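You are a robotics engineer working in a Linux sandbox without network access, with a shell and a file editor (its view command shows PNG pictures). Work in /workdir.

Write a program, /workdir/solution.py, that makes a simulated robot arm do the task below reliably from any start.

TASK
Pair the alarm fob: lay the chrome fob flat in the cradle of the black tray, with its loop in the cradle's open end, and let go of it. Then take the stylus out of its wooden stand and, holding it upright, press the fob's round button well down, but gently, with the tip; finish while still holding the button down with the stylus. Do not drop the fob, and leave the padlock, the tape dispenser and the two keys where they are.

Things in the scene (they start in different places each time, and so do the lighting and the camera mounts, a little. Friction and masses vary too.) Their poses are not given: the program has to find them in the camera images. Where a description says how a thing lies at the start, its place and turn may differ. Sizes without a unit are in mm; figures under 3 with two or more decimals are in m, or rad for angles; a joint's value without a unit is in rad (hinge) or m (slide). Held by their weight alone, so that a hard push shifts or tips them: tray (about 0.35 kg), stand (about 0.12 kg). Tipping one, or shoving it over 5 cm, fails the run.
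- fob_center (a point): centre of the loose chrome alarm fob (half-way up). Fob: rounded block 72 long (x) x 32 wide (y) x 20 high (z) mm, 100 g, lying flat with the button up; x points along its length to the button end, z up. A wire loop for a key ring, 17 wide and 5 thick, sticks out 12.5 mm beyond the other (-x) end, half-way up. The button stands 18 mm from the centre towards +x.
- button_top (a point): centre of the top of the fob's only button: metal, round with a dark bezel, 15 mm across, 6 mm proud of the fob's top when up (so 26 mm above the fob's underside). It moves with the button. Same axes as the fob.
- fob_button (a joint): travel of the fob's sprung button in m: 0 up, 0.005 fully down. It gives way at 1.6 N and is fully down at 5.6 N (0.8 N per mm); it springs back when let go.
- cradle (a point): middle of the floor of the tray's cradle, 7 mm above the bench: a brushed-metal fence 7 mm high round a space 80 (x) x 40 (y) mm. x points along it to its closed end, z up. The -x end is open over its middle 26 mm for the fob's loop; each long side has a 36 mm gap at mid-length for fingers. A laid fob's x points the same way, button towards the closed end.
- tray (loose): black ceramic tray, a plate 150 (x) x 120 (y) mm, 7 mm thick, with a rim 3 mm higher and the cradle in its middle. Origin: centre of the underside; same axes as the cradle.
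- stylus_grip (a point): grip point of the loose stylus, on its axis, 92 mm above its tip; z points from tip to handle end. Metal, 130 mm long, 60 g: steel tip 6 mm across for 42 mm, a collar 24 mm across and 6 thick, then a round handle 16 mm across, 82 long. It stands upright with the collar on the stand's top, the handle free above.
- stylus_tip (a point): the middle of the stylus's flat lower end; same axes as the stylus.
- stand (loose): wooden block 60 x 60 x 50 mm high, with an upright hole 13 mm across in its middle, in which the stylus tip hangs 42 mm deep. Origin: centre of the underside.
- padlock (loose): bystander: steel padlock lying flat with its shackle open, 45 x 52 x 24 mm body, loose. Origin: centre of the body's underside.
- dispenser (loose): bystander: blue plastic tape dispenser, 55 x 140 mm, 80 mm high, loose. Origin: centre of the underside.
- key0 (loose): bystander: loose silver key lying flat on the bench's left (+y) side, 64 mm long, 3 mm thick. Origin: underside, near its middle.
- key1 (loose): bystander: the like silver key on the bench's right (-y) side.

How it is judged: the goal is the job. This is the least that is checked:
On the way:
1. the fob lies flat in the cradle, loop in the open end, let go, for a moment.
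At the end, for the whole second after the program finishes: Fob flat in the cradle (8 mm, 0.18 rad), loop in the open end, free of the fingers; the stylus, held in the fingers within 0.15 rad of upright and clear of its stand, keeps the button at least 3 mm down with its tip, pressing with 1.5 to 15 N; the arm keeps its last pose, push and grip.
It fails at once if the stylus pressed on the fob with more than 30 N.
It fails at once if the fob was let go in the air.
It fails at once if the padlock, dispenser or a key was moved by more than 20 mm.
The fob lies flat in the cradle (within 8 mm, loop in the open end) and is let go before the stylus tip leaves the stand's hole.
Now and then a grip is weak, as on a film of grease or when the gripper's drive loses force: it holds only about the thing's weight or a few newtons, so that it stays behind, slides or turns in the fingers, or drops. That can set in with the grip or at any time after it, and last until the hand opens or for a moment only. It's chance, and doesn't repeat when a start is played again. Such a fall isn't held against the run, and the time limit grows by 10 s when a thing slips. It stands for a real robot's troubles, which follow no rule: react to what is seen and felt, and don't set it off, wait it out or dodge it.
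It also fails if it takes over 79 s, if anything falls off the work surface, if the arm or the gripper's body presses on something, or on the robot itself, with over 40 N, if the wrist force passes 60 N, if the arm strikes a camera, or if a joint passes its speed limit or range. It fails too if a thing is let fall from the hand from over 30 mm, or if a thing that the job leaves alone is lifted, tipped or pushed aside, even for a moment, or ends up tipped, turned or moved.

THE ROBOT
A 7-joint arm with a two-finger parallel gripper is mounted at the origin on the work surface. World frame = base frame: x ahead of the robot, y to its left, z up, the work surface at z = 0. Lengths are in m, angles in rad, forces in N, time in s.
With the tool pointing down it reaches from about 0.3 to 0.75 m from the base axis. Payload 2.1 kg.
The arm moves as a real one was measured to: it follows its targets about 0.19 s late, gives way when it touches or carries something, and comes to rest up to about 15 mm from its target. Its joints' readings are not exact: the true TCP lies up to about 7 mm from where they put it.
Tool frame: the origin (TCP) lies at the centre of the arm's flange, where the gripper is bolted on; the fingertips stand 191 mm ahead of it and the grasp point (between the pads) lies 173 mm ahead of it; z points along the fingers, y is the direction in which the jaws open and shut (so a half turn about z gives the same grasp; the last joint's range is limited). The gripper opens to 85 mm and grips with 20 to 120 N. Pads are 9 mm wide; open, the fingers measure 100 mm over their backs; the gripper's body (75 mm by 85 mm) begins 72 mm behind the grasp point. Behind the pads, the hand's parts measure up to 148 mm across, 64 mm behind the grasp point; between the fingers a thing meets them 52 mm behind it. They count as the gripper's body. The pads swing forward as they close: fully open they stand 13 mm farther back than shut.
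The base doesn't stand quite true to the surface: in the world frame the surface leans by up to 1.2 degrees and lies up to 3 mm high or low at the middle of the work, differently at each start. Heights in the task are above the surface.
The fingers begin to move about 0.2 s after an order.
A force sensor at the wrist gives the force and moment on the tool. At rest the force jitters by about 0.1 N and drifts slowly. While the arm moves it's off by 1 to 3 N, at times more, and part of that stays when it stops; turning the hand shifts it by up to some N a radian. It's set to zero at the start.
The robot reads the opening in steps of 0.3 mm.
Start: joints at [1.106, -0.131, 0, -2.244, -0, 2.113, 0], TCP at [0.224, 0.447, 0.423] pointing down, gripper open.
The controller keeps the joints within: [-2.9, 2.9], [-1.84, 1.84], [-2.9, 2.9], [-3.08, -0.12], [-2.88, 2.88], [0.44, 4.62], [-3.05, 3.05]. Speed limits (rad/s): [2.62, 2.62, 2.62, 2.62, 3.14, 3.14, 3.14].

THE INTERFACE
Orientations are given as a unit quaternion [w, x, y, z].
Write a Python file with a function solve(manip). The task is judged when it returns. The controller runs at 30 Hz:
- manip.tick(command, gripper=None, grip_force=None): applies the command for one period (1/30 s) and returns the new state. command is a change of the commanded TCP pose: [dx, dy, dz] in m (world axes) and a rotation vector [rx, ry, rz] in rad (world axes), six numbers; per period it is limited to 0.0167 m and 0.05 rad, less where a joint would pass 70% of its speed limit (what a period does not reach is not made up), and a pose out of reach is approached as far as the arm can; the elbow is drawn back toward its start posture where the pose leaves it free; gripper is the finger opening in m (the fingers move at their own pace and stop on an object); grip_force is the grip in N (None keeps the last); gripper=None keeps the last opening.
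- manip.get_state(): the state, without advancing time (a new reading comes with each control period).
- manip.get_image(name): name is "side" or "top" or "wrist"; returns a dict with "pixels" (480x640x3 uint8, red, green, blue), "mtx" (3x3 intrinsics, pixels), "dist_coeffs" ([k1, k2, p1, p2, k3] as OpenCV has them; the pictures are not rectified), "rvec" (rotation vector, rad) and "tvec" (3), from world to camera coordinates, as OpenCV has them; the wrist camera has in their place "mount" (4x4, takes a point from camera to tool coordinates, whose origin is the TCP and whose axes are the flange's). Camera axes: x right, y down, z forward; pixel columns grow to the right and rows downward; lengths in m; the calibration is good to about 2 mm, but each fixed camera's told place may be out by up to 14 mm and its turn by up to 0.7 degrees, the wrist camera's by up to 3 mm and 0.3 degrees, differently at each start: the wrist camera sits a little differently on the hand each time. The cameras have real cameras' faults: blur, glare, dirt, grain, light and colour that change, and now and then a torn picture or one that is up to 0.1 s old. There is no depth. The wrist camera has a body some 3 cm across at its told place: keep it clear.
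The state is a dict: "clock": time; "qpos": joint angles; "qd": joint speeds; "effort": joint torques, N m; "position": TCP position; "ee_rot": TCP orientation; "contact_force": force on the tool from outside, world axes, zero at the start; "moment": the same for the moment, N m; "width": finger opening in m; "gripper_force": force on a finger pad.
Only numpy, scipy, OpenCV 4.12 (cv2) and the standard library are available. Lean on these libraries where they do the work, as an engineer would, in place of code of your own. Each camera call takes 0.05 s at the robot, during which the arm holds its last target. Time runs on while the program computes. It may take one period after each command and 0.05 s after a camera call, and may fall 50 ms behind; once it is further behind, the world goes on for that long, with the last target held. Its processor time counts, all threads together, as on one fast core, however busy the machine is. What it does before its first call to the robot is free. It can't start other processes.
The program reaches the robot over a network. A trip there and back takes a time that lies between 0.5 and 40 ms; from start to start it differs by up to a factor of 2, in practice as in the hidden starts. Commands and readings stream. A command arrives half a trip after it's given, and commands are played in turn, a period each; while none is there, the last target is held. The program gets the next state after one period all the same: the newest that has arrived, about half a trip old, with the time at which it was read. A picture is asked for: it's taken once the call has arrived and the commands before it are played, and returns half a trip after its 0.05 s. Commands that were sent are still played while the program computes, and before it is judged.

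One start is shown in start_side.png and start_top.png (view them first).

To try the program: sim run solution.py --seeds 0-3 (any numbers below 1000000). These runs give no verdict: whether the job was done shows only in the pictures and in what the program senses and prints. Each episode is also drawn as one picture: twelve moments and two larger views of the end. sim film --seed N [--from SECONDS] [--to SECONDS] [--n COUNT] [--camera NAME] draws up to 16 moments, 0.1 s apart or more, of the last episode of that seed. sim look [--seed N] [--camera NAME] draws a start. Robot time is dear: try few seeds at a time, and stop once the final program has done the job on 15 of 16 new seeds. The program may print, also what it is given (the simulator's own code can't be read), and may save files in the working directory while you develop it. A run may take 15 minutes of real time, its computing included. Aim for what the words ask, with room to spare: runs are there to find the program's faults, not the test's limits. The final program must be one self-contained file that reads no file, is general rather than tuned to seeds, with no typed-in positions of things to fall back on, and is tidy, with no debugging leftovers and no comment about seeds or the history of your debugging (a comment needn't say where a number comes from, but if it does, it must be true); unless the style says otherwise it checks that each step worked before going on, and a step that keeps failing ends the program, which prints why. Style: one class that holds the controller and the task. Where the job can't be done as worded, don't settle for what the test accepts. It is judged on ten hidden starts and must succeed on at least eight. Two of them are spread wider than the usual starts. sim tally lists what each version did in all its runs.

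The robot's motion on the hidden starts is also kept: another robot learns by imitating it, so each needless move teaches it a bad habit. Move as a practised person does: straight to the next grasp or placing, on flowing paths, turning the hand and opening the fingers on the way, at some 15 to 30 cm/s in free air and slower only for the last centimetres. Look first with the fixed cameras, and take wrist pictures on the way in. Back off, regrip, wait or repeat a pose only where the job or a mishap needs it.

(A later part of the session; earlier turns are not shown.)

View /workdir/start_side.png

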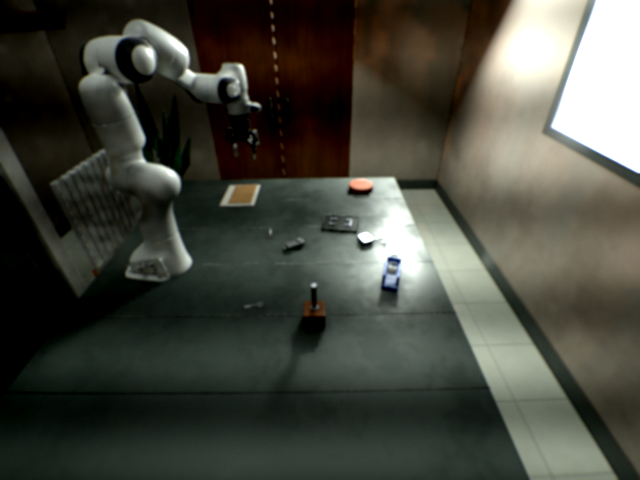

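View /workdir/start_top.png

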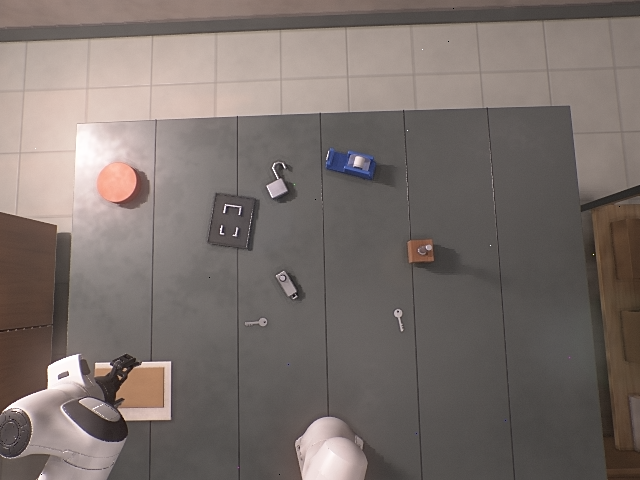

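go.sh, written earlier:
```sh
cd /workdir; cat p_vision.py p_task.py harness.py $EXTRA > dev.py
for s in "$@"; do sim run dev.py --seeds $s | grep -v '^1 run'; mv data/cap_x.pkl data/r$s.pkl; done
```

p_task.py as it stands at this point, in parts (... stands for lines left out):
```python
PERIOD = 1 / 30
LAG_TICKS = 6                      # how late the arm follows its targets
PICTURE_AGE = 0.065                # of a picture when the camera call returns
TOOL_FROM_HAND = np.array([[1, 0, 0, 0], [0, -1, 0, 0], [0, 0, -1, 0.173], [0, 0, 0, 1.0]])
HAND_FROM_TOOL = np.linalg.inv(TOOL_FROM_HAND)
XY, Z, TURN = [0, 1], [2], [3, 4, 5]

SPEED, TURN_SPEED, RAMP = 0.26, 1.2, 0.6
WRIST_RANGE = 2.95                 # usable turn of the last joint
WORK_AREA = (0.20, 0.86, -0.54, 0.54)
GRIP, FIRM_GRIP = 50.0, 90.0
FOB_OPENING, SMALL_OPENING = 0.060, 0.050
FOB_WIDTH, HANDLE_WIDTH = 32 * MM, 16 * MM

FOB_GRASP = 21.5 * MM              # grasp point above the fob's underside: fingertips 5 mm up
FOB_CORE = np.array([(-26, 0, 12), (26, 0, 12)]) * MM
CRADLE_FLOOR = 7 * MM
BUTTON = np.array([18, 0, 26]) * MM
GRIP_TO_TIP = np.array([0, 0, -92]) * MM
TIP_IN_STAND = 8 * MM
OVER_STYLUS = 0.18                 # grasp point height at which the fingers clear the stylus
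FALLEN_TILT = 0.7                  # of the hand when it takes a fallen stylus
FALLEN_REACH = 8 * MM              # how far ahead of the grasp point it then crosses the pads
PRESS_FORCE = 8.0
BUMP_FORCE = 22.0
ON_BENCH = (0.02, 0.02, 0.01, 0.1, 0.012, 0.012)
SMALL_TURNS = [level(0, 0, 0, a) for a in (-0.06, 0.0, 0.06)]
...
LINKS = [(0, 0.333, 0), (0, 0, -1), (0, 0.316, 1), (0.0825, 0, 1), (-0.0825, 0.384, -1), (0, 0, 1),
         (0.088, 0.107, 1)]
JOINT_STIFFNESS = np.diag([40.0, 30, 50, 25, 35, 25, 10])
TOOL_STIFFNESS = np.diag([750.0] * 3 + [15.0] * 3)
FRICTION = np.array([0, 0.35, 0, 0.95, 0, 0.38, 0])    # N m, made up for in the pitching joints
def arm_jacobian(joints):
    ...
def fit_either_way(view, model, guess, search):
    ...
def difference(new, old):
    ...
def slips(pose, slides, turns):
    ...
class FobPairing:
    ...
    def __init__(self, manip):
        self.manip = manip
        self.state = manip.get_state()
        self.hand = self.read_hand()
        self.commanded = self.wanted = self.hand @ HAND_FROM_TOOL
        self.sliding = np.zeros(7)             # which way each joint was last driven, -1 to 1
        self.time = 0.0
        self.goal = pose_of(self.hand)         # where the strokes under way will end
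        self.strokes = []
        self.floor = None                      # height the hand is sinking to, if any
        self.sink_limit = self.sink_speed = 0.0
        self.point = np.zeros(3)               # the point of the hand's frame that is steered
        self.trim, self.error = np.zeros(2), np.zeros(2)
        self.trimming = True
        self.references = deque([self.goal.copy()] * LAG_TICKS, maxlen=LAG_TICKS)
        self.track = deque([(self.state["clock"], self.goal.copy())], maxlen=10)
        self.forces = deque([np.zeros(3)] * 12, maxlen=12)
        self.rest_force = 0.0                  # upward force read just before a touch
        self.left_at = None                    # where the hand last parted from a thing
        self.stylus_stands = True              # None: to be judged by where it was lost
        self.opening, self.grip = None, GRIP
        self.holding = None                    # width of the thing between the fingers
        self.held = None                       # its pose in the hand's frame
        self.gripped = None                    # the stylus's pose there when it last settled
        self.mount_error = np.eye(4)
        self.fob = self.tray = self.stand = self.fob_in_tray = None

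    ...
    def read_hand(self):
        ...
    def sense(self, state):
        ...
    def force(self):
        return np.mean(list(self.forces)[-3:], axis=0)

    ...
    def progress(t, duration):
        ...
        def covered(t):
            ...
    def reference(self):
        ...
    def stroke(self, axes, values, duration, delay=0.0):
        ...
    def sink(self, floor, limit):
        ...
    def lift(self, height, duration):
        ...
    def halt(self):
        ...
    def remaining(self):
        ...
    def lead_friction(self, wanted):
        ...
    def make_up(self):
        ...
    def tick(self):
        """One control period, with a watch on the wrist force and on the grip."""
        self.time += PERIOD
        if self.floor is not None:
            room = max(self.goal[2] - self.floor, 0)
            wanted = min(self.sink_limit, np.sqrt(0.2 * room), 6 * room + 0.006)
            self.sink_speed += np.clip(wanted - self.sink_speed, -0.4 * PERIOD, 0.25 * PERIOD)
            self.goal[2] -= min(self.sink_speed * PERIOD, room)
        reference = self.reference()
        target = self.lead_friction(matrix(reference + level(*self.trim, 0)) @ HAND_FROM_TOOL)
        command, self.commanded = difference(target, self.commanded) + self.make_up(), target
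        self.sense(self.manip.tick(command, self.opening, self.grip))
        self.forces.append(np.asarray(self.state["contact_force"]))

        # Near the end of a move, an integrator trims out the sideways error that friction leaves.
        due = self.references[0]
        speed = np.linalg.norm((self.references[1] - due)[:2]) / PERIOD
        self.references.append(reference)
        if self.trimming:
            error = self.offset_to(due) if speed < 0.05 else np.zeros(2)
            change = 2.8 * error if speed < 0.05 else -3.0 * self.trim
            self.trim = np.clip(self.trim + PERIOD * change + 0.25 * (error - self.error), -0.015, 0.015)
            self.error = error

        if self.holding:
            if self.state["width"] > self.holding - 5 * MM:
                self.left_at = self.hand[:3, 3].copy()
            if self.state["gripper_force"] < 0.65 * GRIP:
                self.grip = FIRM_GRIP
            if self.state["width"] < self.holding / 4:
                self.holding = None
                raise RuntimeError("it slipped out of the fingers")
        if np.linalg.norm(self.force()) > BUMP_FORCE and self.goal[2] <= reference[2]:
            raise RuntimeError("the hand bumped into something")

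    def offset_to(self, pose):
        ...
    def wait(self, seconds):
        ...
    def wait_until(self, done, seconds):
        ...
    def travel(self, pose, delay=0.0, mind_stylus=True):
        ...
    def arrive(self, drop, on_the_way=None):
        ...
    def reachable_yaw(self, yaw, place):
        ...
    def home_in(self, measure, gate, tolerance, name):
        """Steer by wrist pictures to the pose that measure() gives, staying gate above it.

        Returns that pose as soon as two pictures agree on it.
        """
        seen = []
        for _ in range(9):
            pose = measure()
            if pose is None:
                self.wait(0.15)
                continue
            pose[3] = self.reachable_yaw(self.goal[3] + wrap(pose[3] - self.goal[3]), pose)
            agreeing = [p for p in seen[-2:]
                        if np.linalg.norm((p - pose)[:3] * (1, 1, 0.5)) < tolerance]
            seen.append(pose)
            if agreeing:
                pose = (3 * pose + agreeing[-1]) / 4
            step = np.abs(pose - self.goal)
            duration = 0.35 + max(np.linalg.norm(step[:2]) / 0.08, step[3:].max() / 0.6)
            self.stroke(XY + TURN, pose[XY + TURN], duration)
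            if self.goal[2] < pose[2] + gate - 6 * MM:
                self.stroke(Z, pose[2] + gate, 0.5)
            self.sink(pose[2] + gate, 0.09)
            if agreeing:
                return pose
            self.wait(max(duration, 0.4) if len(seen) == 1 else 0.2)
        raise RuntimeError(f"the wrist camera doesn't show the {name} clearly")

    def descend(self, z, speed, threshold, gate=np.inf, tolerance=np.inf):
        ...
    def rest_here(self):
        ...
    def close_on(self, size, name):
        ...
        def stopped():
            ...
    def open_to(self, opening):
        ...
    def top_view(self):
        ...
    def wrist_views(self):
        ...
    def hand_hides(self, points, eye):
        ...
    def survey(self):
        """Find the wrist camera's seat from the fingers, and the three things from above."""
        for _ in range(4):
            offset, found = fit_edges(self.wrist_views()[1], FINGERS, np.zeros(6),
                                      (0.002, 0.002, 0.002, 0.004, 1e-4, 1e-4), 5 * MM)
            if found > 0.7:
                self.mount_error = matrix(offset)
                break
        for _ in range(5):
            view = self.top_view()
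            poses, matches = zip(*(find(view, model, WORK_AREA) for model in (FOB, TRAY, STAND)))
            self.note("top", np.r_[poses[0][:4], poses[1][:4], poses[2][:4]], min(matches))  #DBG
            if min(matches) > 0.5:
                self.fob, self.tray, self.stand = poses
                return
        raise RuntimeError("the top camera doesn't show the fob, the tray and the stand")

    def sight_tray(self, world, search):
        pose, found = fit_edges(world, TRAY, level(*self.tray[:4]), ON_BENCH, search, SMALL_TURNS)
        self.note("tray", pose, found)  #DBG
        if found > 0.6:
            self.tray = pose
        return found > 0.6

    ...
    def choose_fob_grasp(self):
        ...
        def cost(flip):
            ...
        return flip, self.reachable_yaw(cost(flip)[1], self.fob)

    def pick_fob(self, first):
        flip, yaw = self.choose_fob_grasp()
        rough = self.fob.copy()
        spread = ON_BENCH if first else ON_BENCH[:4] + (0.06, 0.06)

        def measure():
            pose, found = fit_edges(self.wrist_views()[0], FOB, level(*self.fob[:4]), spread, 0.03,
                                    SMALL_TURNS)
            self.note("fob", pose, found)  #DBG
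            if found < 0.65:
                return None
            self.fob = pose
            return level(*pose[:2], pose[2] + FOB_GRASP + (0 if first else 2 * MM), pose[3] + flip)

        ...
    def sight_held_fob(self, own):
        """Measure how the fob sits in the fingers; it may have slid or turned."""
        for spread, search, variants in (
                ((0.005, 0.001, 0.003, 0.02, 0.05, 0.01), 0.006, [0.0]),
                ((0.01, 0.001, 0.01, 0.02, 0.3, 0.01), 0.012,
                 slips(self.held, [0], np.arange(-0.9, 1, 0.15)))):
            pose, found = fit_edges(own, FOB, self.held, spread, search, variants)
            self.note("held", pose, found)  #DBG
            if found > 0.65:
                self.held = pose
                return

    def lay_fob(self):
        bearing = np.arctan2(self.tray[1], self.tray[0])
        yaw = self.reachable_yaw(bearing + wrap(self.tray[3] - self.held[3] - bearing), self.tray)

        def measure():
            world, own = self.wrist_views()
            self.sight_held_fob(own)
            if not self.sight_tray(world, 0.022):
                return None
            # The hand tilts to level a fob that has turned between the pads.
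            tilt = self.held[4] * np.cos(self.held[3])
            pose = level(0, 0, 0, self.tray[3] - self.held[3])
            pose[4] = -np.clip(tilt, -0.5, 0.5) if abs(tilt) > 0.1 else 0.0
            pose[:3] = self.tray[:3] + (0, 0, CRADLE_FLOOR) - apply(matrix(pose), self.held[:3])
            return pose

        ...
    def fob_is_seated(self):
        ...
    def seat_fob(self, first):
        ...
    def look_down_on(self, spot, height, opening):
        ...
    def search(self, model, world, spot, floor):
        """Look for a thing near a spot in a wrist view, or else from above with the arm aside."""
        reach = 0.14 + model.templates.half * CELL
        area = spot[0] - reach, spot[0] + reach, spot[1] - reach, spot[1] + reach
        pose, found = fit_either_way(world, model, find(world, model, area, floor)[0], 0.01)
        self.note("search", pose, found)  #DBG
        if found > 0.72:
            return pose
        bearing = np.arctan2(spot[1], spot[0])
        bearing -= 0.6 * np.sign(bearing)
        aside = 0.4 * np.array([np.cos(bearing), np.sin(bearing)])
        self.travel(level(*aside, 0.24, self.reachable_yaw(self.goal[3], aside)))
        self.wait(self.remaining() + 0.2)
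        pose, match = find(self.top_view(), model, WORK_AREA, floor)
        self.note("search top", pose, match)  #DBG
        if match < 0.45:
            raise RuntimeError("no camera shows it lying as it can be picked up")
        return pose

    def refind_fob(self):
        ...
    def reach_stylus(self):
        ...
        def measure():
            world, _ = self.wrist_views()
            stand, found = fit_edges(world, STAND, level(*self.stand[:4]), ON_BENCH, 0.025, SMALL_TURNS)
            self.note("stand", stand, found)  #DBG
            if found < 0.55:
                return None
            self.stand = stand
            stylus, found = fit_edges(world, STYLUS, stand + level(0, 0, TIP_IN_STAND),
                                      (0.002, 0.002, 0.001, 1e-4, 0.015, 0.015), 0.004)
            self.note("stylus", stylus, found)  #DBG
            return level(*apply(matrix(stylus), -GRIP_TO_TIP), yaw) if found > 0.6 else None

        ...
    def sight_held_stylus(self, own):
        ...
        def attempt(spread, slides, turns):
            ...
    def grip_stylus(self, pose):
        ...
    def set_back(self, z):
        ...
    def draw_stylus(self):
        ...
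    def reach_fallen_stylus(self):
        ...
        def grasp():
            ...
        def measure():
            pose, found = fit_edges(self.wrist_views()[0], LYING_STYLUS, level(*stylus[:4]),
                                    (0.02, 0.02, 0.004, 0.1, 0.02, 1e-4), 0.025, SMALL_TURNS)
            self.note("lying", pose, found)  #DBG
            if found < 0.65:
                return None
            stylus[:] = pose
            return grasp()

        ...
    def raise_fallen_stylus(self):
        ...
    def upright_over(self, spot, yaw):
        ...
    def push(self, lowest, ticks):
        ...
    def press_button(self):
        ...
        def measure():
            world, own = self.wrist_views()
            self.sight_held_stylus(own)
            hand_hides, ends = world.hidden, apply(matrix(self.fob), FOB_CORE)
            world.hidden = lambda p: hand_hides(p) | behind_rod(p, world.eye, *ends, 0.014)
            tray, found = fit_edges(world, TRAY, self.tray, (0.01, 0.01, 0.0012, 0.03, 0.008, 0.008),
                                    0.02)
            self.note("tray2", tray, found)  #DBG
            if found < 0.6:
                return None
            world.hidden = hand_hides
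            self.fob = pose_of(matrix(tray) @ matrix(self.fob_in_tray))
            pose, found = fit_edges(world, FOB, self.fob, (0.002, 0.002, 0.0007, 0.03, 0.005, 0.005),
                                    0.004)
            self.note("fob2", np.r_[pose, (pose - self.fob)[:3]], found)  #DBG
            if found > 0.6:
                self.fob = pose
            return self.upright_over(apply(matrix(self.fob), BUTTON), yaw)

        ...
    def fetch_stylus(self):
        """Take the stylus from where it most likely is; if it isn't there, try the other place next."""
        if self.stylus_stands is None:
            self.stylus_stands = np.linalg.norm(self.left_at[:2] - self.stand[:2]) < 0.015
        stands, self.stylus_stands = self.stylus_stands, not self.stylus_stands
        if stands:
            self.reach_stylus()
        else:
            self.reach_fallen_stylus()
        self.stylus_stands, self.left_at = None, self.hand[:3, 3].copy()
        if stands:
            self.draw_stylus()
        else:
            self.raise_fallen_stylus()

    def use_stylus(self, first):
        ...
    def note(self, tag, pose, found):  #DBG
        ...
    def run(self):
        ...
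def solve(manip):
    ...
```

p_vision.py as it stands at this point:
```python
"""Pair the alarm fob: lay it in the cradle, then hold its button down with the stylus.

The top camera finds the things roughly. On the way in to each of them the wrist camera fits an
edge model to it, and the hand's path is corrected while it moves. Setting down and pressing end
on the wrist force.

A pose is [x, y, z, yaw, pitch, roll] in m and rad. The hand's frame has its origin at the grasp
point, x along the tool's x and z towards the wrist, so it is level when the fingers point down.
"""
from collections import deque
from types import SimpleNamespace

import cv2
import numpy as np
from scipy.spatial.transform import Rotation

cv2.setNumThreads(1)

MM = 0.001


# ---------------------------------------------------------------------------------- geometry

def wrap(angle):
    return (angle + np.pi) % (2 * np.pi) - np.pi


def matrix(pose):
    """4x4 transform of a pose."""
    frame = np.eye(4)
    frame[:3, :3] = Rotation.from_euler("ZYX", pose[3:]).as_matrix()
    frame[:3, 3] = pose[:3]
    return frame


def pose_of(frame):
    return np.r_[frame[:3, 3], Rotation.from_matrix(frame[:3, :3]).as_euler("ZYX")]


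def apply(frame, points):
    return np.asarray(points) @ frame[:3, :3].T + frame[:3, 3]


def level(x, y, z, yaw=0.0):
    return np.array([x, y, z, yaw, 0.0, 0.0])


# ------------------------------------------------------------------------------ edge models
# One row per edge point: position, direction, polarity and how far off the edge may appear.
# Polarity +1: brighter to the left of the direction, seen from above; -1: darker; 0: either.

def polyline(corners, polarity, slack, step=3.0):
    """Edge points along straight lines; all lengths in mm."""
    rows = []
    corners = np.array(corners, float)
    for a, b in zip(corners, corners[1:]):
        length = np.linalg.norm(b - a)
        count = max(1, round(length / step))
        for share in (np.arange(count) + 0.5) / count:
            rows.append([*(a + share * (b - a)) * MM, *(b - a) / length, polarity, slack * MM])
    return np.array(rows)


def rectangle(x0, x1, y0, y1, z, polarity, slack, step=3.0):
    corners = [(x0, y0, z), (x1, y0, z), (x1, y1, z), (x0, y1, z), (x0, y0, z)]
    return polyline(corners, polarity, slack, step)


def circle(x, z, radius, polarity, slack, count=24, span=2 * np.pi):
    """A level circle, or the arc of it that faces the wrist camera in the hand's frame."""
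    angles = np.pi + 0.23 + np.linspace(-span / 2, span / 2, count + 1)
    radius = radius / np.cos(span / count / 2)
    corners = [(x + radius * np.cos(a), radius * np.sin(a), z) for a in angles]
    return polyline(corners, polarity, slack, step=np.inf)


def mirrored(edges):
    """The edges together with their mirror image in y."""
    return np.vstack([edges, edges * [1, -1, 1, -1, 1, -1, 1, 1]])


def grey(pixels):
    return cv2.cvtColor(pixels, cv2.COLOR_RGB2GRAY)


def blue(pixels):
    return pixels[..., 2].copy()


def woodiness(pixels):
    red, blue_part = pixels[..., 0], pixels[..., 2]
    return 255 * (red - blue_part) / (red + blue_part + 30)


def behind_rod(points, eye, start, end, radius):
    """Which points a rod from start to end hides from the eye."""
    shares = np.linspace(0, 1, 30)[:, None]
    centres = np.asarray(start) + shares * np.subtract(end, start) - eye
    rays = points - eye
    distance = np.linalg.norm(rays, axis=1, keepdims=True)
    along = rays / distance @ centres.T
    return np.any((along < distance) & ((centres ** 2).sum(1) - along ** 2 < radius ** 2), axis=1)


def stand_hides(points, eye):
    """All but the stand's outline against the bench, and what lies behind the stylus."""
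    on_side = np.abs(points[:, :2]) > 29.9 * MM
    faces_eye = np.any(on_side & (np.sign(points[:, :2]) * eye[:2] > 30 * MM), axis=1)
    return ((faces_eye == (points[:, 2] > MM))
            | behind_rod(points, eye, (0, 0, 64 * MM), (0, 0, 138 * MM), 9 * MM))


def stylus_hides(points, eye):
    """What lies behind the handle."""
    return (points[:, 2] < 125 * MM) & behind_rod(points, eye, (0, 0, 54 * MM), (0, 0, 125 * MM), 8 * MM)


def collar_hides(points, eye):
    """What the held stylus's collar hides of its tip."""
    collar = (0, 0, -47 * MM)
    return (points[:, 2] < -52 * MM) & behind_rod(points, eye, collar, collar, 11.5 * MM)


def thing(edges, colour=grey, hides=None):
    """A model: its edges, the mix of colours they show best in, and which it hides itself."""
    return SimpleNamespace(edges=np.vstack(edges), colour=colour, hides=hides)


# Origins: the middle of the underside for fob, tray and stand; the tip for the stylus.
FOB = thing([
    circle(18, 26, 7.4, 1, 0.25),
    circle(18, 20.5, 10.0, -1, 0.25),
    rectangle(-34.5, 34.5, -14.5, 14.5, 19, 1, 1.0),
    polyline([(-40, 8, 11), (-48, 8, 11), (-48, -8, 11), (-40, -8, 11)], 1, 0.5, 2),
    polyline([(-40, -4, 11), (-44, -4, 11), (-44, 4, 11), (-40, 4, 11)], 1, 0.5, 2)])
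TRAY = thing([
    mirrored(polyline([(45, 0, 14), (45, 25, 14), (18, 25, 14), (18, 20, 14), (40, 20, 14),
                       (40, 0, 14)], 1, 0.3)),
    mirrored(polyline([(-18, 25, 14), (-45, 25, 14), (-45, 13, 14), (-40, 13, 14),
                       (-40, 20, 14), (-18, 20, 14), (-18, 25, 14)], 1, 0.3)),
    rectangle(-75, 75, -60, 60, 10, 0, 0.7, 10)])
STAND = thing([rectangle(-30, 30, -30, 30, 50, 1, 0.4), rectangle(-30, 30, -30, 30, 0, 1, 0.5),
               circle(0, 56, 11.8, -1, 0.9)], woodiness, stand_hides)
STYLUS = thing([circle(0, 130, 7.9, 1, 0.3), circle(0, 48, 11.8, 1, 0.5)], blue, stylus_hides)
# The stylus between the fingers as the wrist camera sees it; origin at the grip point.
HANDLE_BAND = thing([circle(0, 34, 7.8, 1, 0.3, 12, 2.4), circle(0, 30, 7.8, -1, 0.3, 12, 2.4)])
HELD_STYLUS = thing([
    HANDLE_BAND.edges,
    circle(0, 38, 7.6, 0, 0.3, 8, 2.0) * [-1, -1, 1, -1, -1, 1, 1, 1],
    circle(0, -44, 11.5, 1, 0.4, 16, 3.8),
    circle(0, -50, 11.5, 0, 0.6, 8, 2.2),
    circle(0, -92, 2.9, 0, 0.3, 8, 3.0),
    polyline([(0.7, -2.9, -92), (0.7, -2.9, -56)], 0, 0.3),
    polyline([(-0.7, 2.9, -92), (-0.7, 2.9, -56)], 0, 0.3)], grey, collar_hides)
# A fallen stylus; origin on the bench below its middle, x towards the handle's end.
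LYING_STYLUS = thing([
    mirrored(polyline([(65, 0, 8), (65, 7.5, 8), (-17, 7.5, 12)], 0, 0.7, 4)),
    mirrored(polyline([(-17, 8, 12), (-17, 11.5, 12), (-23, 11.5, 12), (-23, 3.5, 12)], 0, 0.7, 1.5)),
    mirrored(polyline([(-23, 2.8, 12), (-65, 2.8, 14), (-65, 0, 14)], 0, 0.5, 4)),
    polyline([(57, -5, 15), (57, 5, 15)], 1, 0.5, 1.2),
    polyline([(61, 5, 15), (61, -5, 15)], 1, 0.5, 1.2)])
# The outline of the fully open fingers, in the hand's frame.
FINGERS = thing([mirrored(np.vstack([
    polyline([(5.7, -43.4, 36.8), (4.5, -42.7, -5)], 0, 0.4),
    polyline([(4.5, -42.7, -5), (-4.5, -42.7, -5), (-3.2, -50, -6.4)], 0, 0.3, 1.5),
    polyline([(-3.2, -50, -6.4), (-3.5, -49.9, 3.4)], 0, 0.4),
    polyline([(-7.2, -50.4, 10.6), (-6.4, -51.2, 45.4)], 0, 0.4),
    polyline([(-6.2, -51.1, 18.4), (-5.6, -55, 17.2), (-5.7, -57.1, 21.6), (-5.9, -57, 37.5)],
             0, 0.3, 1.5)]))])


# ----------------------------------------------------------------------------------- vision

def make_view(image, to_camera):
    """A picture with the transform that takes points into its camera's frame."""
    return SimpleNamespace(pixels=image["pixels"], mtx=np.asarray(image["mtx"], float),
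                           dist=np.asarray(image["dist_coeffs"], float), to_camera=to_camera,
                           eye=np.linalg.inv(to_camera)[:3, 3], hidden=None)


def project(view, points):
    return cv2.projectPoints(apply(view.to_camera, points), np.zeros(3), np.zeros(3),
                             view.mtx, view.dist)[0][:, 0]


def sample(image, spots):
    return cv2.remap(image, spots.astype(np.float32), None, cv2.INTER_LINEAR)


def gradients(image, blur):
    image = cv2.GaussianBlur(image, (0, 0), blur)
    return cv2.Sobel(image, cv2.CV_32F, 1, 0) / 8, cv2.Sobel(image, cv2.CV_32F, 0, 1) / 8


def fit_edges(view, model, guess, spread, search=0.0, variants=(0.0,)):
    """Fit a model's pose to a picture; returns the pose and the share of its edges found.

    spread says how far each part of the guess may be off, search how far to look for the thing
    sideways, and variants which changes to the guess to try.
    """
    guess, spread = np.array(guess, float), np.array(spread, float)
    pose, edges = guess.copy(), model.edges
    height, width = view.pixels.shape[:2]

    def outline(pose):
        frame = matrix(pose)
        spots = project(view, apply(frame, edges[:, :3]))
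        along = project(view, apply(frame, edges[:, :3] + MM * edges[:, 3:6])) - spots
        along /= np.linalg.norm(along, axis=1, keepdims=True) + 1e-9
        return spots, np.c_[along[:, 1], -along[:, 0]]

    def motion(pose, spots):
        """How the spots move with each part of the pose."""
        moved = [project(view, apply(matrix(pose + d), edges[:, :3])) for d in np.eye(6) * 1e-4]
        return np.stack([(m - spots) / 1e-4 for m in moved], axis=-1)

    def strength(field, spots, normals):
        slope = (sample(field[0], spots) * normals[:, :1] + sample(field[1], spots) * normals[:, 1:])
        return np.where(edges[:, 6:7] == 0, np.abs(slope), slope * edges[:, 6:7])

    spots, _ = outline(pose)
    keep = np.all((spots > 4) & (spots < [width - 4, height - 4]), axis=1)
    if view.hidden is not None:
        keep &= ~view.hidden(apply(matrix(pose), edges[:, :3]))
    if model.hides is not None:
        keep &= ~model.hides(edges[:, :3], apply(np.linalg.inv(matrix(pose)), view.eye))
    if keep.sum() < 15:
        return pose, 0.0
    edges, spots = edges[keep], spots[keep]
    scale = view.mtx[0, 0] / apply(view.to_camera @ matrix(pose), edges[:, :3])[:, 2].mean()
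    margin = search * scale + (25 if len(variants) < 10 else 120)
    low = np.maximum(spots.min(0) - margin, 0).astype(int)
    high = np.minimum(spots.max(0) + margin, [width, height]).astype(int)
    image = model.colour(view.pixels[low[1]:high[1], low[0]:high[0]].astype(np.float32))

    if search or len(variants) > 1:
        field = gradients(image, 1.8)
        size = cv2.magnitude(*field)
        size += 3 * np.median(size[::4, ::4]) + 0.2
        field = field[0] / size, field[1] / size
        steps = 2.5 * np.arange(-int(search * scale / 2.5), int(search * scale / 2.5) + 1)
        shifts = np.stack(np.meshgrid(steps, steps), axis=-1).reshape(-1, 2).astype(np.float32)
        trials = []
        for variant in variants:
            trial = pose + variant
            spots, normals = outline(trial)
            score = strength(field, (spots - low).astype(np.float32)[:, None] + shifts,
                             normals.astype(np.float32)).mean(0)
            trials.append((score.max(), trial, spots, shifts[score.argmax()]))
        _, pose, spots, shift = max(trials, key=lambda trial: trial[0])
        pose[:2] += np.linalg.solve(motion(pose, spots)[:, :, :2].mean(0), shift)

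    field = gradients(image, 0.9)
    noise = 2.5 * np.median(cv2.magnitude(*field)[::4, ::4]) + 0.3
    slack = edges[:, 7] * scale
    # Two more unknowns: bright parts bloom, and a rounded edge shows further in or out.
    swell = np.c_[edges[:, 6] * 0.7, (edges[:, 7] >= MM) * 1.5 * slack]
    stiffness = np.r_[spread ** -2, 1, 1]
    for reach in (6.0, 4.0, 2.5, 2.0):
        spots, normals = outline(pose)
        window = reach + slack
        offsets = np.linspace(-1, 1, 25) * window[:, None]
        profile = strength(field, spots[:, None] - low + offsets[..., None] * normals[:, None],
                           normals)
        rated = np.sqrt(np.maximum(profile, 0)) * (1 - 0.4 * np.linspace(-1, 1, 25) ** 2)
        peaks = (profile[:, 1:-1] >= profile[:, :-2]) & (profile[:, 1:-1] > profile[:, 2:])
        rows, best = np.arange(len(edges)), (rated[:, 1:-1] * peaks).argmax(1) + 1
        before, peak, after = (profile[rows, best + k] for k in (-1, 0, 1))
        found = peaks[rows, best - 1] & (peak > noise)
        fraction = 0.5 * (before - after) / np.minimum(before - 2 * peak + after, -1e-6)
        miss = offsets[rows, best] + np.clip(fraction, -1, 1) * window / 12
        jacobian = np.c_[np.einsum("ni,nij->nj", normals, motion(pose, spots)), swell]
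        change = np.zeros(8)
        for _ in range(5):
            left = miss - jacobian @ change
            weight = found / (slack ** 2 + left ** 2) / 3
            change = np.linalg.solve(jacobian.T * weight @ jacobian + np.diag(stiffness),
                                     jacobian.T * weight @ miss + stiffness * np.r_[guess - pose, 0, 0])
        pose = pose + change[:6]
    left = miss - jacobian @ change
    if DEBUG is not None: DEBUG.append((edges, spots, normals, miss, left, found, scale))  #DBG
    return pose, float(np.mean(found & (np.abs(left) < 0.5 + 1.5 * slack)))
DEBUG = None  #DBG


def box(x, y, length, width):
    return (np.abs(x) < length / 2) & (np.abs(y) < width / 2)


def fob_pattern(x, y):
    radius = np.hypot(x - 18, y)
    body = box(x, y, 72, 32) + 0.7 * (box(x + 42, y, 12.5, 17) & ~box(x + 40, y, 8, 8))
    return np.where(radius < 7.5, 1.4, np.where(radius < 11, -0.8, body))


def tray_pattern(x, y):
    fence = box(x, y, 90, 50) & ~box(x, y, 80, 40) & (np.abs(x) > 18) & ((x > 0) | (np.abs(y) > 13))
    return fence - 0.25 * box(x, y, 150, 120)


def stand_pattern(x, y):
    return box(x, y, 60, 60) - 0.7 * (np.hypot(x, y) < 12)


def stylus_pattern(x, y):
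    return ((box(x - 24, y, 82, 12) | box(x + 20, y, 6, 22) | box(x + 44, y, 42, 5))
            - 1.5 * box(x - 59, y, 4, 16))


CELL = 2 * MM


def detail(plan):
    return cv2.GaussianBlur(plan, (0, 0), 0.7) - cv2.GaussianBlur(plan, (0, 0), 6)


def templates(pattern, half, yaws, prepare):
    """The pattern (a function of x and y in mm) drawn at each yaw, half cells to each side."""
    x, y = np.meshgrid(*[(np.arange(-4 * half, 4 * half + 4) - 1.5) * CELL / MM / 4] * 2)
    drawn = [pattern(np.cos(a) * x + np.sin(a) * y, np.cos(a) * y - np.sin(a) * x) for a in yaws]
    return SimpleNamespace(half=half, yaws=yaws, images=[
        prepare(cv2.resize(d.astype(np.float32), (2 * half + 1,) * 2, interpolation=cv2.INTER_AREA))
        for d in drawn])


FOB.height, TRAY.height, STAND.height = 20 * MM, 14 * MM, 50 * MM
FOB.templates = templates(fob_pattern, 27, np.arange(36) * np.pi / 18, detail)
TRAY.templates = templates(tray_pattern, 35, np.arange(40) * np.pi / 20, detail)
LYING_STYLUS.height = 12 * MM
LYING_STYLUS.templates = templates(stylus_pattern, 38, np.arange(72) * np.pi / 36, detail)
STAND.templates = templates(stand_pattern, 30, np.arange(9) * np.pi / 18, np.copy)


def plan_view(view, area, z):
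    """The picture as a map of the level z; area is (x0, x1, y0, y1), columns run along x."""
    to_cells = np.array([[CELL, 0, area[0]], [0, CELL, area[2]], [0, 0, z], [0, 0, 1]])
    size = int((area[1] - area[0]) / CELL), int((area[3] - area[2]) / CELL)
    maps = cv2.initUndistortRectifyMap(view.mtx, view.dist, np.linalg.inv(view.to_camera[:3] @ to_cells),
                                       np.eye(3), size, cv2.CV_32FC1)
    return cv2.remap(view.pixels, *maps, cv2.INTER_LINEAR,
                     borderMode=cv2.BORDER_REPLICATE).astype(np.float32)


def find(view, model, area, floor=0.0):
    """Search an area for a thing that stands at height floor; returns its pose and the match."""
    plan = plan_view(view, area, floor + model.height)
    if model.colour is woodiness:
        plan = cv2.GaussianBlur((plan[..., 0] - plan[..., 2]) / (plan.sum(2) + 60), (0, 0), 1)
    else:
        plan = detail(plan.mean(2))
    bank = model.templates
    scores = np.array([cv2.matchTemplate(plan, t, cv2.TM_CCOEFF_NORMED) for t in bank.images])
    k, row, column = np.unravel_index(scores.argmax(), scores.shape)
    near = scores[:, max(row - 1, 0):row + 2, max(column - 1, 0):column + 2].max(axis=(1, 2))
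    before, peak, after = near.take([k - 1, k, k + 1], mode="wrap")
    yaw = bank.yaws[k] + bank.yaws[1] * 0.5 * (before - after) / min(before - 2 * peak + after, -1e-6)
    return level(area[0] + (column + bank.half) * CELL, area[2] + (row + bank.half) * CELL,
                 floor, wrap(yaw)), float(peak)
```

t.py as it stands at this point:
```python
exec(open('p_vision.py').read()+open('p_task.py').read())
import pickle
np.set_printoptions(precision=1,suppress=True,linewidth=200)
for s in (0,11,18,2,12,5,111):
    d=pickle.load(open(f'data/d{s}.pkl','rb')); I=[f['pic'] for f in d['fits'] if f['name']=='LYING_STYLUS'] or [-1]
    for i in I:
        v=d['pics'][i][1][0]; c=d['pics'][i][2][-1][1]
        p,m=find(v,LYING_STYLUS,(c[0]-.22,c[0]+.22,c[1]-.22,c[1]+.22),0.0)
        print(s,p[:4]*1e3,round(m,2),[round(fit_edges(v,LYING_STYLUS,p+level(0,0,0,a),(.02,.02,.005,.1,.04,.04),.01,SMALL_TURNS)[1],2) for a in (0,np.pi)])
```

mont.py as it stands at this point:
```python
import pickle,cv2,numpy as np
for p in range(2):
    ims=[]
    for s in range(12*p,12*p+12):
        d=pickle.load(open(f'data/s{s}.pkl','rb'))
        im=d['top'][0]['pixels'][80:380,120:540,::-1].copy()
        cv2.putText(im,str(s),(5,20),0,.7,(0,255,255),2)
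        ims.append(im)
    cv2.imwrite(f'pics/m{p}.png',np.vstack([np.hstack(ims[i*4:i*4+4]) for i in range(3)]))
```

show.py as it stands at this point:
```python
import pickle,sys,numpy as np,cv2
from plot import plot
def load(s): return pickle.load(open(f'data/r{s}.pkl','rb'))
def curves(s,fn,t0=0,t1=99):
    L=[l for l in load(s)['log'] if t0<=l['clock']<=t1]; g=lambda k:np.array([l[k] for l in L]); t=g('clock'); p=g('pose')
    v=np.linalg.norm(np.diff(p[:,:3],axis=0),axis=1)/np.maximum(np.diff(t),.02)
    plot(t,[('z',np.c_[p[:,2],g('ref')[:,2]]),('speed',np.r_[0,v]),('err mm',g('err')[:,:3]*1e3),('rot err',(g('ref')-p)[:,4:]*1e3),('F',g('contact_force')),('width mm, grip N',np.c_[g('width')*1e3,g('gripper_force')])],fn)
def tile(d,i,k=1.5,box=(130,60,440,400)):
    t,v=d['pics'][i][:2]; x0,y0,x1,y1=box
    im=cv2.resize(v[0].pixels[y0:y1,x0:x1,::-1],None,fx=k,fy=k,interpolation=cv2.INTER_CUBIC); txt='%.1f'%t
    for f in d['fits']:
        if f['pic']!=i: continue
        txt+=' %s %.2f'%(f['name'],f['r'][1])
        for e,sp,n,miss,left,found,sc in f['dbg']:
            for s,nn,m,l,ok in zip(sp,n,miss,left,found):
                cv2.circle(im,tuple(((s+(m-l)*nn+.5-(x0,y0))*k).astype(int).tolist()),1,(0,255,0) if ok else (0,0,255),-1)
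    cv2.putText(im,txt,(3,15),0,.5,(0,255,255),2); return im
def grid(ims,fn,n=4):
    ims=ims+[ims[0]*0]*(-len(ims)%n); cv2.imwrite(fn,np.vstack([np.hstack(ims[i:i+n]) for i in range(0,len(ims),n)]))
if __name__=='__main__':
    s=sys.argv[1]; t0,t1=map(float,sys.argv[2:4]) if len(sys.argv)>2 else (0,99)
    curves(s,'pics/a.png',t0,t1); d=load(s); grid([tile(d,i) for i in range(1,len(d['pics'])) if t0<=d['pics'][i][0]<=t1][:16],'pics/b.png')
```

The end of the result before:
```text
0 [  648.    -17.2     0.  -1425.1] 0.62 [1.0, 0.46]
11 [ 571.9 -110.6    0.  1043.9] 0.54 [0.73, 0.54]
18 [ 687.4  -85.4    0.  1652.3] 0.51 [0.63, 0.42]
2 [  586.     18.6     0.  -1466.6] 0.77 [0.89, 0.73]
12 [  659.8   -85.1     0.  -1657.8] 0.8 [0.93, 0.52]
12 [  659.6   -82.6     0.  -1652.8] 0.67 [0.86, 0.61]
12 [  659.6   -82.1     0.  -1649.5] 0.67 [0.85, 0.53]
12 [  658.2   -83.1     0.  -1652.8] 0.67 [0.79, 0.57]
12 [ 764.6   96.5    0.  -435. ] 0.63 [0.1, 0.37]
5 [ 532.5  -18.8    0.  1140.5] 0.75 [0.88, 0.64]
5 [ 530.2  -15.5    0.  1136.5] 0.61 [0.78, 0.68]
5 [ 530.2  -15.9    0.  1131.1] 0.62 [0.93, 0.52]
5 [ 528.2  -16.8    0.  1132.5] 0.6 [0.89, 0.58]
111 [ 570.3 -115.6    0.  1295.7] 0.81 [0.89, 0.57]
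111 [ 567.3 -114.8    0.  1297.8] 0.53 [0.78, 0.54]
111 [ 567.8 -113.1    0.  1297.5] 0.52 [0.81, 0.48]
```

```bash
cd /workdir; sed -i 's/            if found < 0.65:\n                return None\n            stylus/X/' p_task.py; python3 - <<'E'
s=open('p_task.py').read()
s=s.replace("if found < 0.65:\n                return None\n            stylus[:]","if found < 0.6:\n                return None\n            stylus[:]").replace("found > 0.72","found > 0.7")
open('p_task.py','w').write(s)
E
mk(){ cat > x.py <<E

_tick1, _n = FobPairing.tick, dict(a=0,b=0)
def _tick(self):
    if self.holding == FOB_WIDTH and (_n['a'] or np.linalg.norm(self.hand[:2,3]-self.tray[:2]) < $1) and _n['a'] < 7:
        _n['a'] += 1; self.opening = 0.038 if _n['a'] < 7 else 0.0
    if self.holding == HANDLE_WIDTH and _n['b'] < $2:
        _n['b'] += 1; self.opening = 0.019 if _n['b'] < $2 else 0.0
    _tick1(self)
FobPairing.tick = _tick
E
}
F='ran|peaks|search|laid|check|press|Done|Stop| s[,:] |drawn'
mk 0.2 12; EXTRA=x.py bash go.sh 4 | grep -E "$F"
mk 0.11 30; EXTRA=x.py bash go.sh 7 | grep -E "$F"
mk 0.075 0; EXTRA=x.py bash go.sh 8 | grep -E "$F"
mk 0.03 0; EXTRA=x.py bash go.sh 10 | grep -E "$F"
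cat > x.py <<'E'

_c = FobPairing.close_on
def _close(self, size, name):
    self.stroke([4], np.array([0.3 if size == FOB_WIDTH else 0.16]), 0.8); self.stroke(Z, self.goal[2] + (0.002 if size == FOB_WIDTH else 0.006), 0.8); self.halt if 0 else None
    self.floor=None; self.wait(1.3); _c(self, size, name)
FobPairing.close_on = _close
E
EXTRA=x.py bash go.sh 15 | grep -E "$F|held"
```

```text
seed 4: ran (31.25 s, 0.32 s of it while the program computed)
  peaks (forces smoothed over 0.04 s; joint_speed as a share of its limit): {'wrist_N': 9.62, 'joint_speed': 0.19}
    6.7 s, seat_fob: it slipped out of the fingers
    8.62 search [498.9, -199.9, 5.8, 48.6, -41.3, -24.0] 0.97
    14.69 laid [1.4, -0.3, -2.3] 1.00
    15.09 check [0.5, -0.2, -1.1, 3.6, -8.4, -25.9] 0.84
    20.9 s: the stylus stays behind; taking a new grip
    29.93 press [3.0, 0.7, -6.4, 3.5, 19.9] 7.75
    Done: the button is held down with 7.7 N, the tip 3.1 mm off its centre, leaning 0.02 rad.
seed 4 drawn, picture: /workdir/pics/film_62_4.png
seed 7: ran (30.55 s, 0.37 s of it while the program computed)
  peaks (forces smoothed over 0.04 s; joint_speed as a share of its limit): {'wrist_N': 9.8, 'joint_speed': 0.32}
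    7.0 s, seat_fob: it slipped out of the fingers
    8.84 search [650.5, -175.3, 10.1, 317.4, -33.9, -79.6] 0.94
    14.19 laid [1.0, -0.7, 1.2] 1.00
    14.55 check [0.8, -1.0, 0.2, 4.2, -9.5, -35.3] 0.77
    20.3 s: the stylus stays behind; taking a new grip
    29.24 press [1.6, 0.9, -0.2, 4.1, 21.0] 9.06
    Done: the button is held down with 9.1 N, the tip 1.9 mm off its centre, leaning 0.02 rad.
seed 7 drawn, picture: /workdir/pics/film_63_7.png
seed 8: ran (20.44 s, 0.26 s of it while the program computed)
  peaks (forces smoothed over 0.04 s; joint_speed as a share of its limit): {'wrist_N': 9.13, 'joint_speed': 0.19}
    7.4 s, seat_fob: it slipped out of the fingers
    9.28 search [584.7, 189.6, 8.1, -176.6, -11.5, -0.7] 0.86
    9.33 check [1.8, 1.8, -0.3, -38.4, -14.9, -4.7] 0.86
    19.13 press [1.4, -0.9, -5.2, 3.6, 7.6] 8.79
    Done: the button is held down with 8.8 N, the tip 1.7 mm off its centre, leaning 0.01 rad.
seed 8 drawn, picture: /workdir/pics/film_64_8.png
seed 10: ran (21.32 s, 0.21 s of it while the program computed)
  peaks (forces smoothed over 0.04 s; joint_speed as a share of its limit): {'wrist_N': 9.25, 'joint_speed': 0.49}
    8.2 s, seat_fob: it slipped out of the fingers
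    9.99 search [477.3, -227.1, 8.2, 315.9, -23.9, -4.2] 0.88
    10.06 check [-0.6, -2.9, -0.3, -11.7, -16.6, -3.3] 0.91
    20.01 press [2.6, -0.4, -4.9, 3.5, 15.7] 9.17
    Done: the button is held down with 9.2 N, the tip 2.6 mm off its centre, leaning 0.02 rad.
seed 10 drawn, picture: /workdir/pics/film_65_10.png
seed 15: ran (24.88 s, 0.32 s of it while the program computed)
  peaks (forces smoothed over 0.04 s; joint_speed as a share of its limit): {'wrist_N': 10.01, 'joint_speed': 0.44}
    8.55 held [3.8, -0.1, -20.0, -13.8, -94.8, 0.3] 0.70
    9.02 held [5.4, 0.0, -20.1, -19.3, -184.3, -1.1] 0.79
    9.28 held [5.9, 0.1, -19.1, -22.6, -239.7, -3.9] 0.84
    11.22 laid [-2.2, 0.1, 0.8] 1.00
    11.62 check [-1.5, -0.0, 0.3, 19.1, 16.7, -3.8] 0.85
    18.37 heldS [1.8, 0.4, 2.2, 0.0, -63.0, 7.1, 7.6, 1.1, -89.6, 41.7] 0.49
    18.37 heldS [-0.3, 0.1, -2.3, -0.0, -173.1, -0.7, 15.5, 0.1, -93.0, 833.3] 0.86
    20.38 heldS [-0.6, 0.1, -2.1, -0.0, -170.0, -2.9, 15.0, -0.2, -92.7, 791.7] 0.86
    20.74 heldS [-0.4, 0.2, -2.4, 0.0, -169.7, 1.1, 15.2, 0.3, -93.1, 791.7] 0.88
    21.21 heldS [-0.4, 0.0, -2.6, -0.0, -166.8, -2.4, 14.9, -0.2, -93.3, 791.7] 0.86
    21.48 heldS [-0.5, 0.0, -2.4, -0.0, -167.8, -3.0, 14.9, -0.3, -93.1, 791.7] 0.88
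    23.50 heldS [-0.4, -0.0, -2.6, -0.0, -164.8, -3.0, 14.6, -0.3, -93.3, 791.7] 0.83
    23.57 press [0.3, -0.5, -5.2, 3.3, 13.2] 7.97
    Done: the button is held down with 8.0 N, the tip 0.6 mm off its centre, leaning 0.01 rad.
seed 15 drawn, picture: /workdir/pics/film_66_15.png
```

```bash
cd /workdir; python3 - <<'E'
s=open('p_task.py').read()
s=s.replace('return np.mean(list(self.forces)[-3:], axis=0)','"""The wrist force, with the spikes of the last few readings taken out."""\n        return np.median(list(self.forces)[-5:], axis=0)')
s=s.replace('''        if np.linalg.norm(self.force()) > BUMP_FORCE and self.goal[2] <= reference[2]:
            raise''','''        if np.linalg.norm(self.force()) > BUMP_FORCE and self.time > self.bumped_at + 1.5:
            self.bumped_at = self.time
            self.halt()
            self.goal[:3] += 0.5 * (self.hand[:3, 3] - self.goal[:3]).clip(-0.018, 0.018)
            raise''').replace("        self.left_at = None ","        self.bumped_at = -np.inf\n        self.left_at = None ")
s=s.replace('''        seen = []
        for _ in range(9):
            pose = measure()
            if pose is None:
                self.wait(0.15)
                continue
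''','''        seen, search = [], 0.025
        for _ in range(9):
            pose = measure(search)
            if pose is None:
                search = min(search + 0.01, 0.05)
                self.wait(0.15)
                continue
            search = 0.02
''').replace("to the pose that measure() gives","to the pose that measure(search) gives").replace("def measure():","def measure(search):")
s=s.replace("spread, 0.03,\n                                    SMALL_TURNS)","spread,\n                                    search + 0.008, SMALL_TURNS)").replace("self.sight_tray(world, 0.022)","self.sight_tray(world, search)").replace("ON_BENCH, 0.025, SMALL","ON_BENCH, search, SMALL").replace("1e-4), 0.025, SMALL","1e-4), search, SMALL").replace("0.008, 0.008),\n                                    0.02)","0.008, 0.008),\n                                    search / 2)")
s=s.replace("((0.005, 0.001, 0.003, 0.02, 0.05, 0.01), 0.006, [0.0]),","((0.005, 0.001, 0.003, 0.02, 0.1, 0.01), 0.006, slips(self.held, [0], (-0.2, 0, 0.2))),").replace("abs(tilt) > 0.1 else","abs(tilt) > 0.12 else")
s=s.replace("        for _ in range(5):\n            view = self.top_view()","        for needed in (0.55, 0.55, 0.5, 0.45, 0.42):\n            view = self.top_view()").replace("min(matches) > 0.5:","min(matches) > needed:")
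s=s.replace("(0.20, 0.86, -0.54, 0.54)","(0.22, 0.86, -0.60, 0.60)")
open('p_task.py','w').write(s)
E
cat > t.py <<'E'
exec(open('p_vision.py').read()+open('p_task.py').read())
import pickle
np.set_printoptions(precision=2,suppress=True,linewidth=200)
M=[]
for s in range(24):
    top=pickle.load(open(f'data/s{s}.pkl','rb'))['top'][0]
    T=np.eye(4); T[:3,:3]=cv2.Rodrigues(top['rvec'])[0]; T[:3,3]=top['tvec']; tv=make_view(top,T)
    r=[find(tv,m,WORK_AREA) for m in (FOB,TRAY,STAND)]; M.append([x[1] for x in r]+[np.abs([x[0][1] for x in r]).max()])
print(np.min(M,0),np.max(M,0))
for s in [0,1,3,4,5,6,7,8,9,10,11,12,13,14,15,16,18]:
    d=pickle.load(open(f'data/r{s}.pkl','rb')); o=[]; h=None
    for f in d['fits']:
        if f['name']=='FOB' and abs(f['guess'][0])<.05:
            if h is None: h=f['guess']
            h,q=fit_edges(d['pics'][f['pic']][1][1],FOB,h,(0.005, 0.001, 0.003, 0.02, 0.1, 0.01), 0.006, slips(h, [0], (-0.2, 0, 0.2))); o.append((round(h[0]*1e3,1),round(h[4],2),round(q,2)))
    print(s,o)
print([(np.round(f['r'][0]*1e3).tolist(),round(f['r'][1],2)) for f in pickle.load(open('data/r7.pkl','rb'))['fits'] if f['name']=='HELD_STYLUS'])
E
python3 t.py | sed 's/np.float64//g'
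cat > x.py <<'E'

_tick1, _n = FobPairing.tick, dict(a=0)
def _tick(self):
    if self.holding == HANDLE_WIDTH and np.linalg.norm(self.hand[:2,3]-self.tray[:2]) < .04 and self.force()[2]-self.rest_force > 1.5 and self.hand[2,3]<.135:
        self.opening = 0.0161
    _tick1(self)
FobPairing.tick = _tick
E
EXTRA=x.py bash go.sh 17 | tail -14; python3 show.py 17 17 30
```

View /workdir/pics/a.png

```text
[0.66 0.55 0.82 0.18] [0.79 0.91 0.91 0.38]
0 []
1 [((-0.5), (-0.03), 0.83), ((-1.1), (0.0), 0.88)]
3 [((0.1), (-0.06), 0.86), ((0.2), (-0.07), 0.84)]
4 [((0.0), (-0.05), 0.83), ((0.1), (-0.06), 0.81), ((0.0), (-0.06), 0.81)]
5 [((-0.2), (-0.01), 0.86), ((0.4), (-0.04), 0.83)]
6 [((-0.8), (-0.06), 0.83), ((-1.1), (-0.05), 0.88)]
7 [((-2.3), (-0.0), 0.22), ((-3.1), (-0.0), 0.19), ((-0.1), (-0.08), 0.72), ((0.4), (-0.1), 0.72)]
8 [((-6.1), (-0.02), 0.5), ((-5.5), (-0.04), 0.53)]
    39.2 s, use_stylus: the stylus met nothing
    40.34 heldS [-1.4, -1.0, -1.4, 0.0, 36.5, -5.1, -4.7, -1.4, -93.4, 125.0] 0.31
    40.34 heldS [-0.9, 0.4, -38.8, 0.0, -59.5, -0.3, 4.5, 0.3, -130.7, 250.0] 0.52
    40.81 heldS [-0.8, 0.2, -2.3, 0.0, 32.3, 1.1, -3.8, 0.3, -94.3, 83.3] 0.34
    40.81 heldS [2.2, 0.9, 29.5, 0.0, 215.7, -1.8, -17.5, 0.7, -60.4, 208.3] 0.30
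    40.81 tray2 [449.9, 340.8, 8.9, 97.3, -12.1, 14.6] 0.96
    40.81 fob2 [448.0, 340.5, 15.5, 102.3, -13.7, 14.1, -0.2, 0.3, -0.3] 0.93
    41.39 heldS [-0.4, -0.1, 0.5, -0.0, -0.1, 5.9, -0.4, 0.4, -91.5, 166.7] 0.32
    41.39 heldS [-1.0, 0.2, -29.5, -0.0, 54.8, 2.9, -6.1, 0.5, -121.4, 125.0] 0.46
    41.39 tray2 [450.3, 340.9, 9.8, 98.1, -13.4, 14.8] 0.99
    41.39 fob2 [448.3, 340.7, 16.4, 102.8, -14.9, 14.0, -0.3, 0.4, -0.3] 0.88
    44.2 s, use_stylus: the stylus met nothing
    Stopped: use_stylus keeps failing
seed 17 drawn, picture: /workdir/pics/film_67_17.png
Traceback (most recent call last):
  File "/workdir/t.py", line 15, in <module>
    h,q=fit_edges(d['pics'][f['pic']][1][1],FOB,h,(0.005, 0.001, 0.003, 0.02, 0.1, 0.01), 0.006, slips(h, [0], (-0.2, 0, 0.2))); o.append((round(h[0]*1e3,1),round(h[4],2),round(q,2)))
        ~~~~~~~~~^^^^^^^^^^^^^^^^^^^^^^^^^^^^^^^^^^^^^^^^^^^^^^^^^^^^^^^^^^^^^^^^^^^^^^^^^^^^^^^^^^^^^^^^^^^^^^^^^^^^^^^^^^^^^^
  File "<string>", line 223, in fit_edges
AttributeError: 'types.SimpleNamespace' object has no attribute 'hidden'
```

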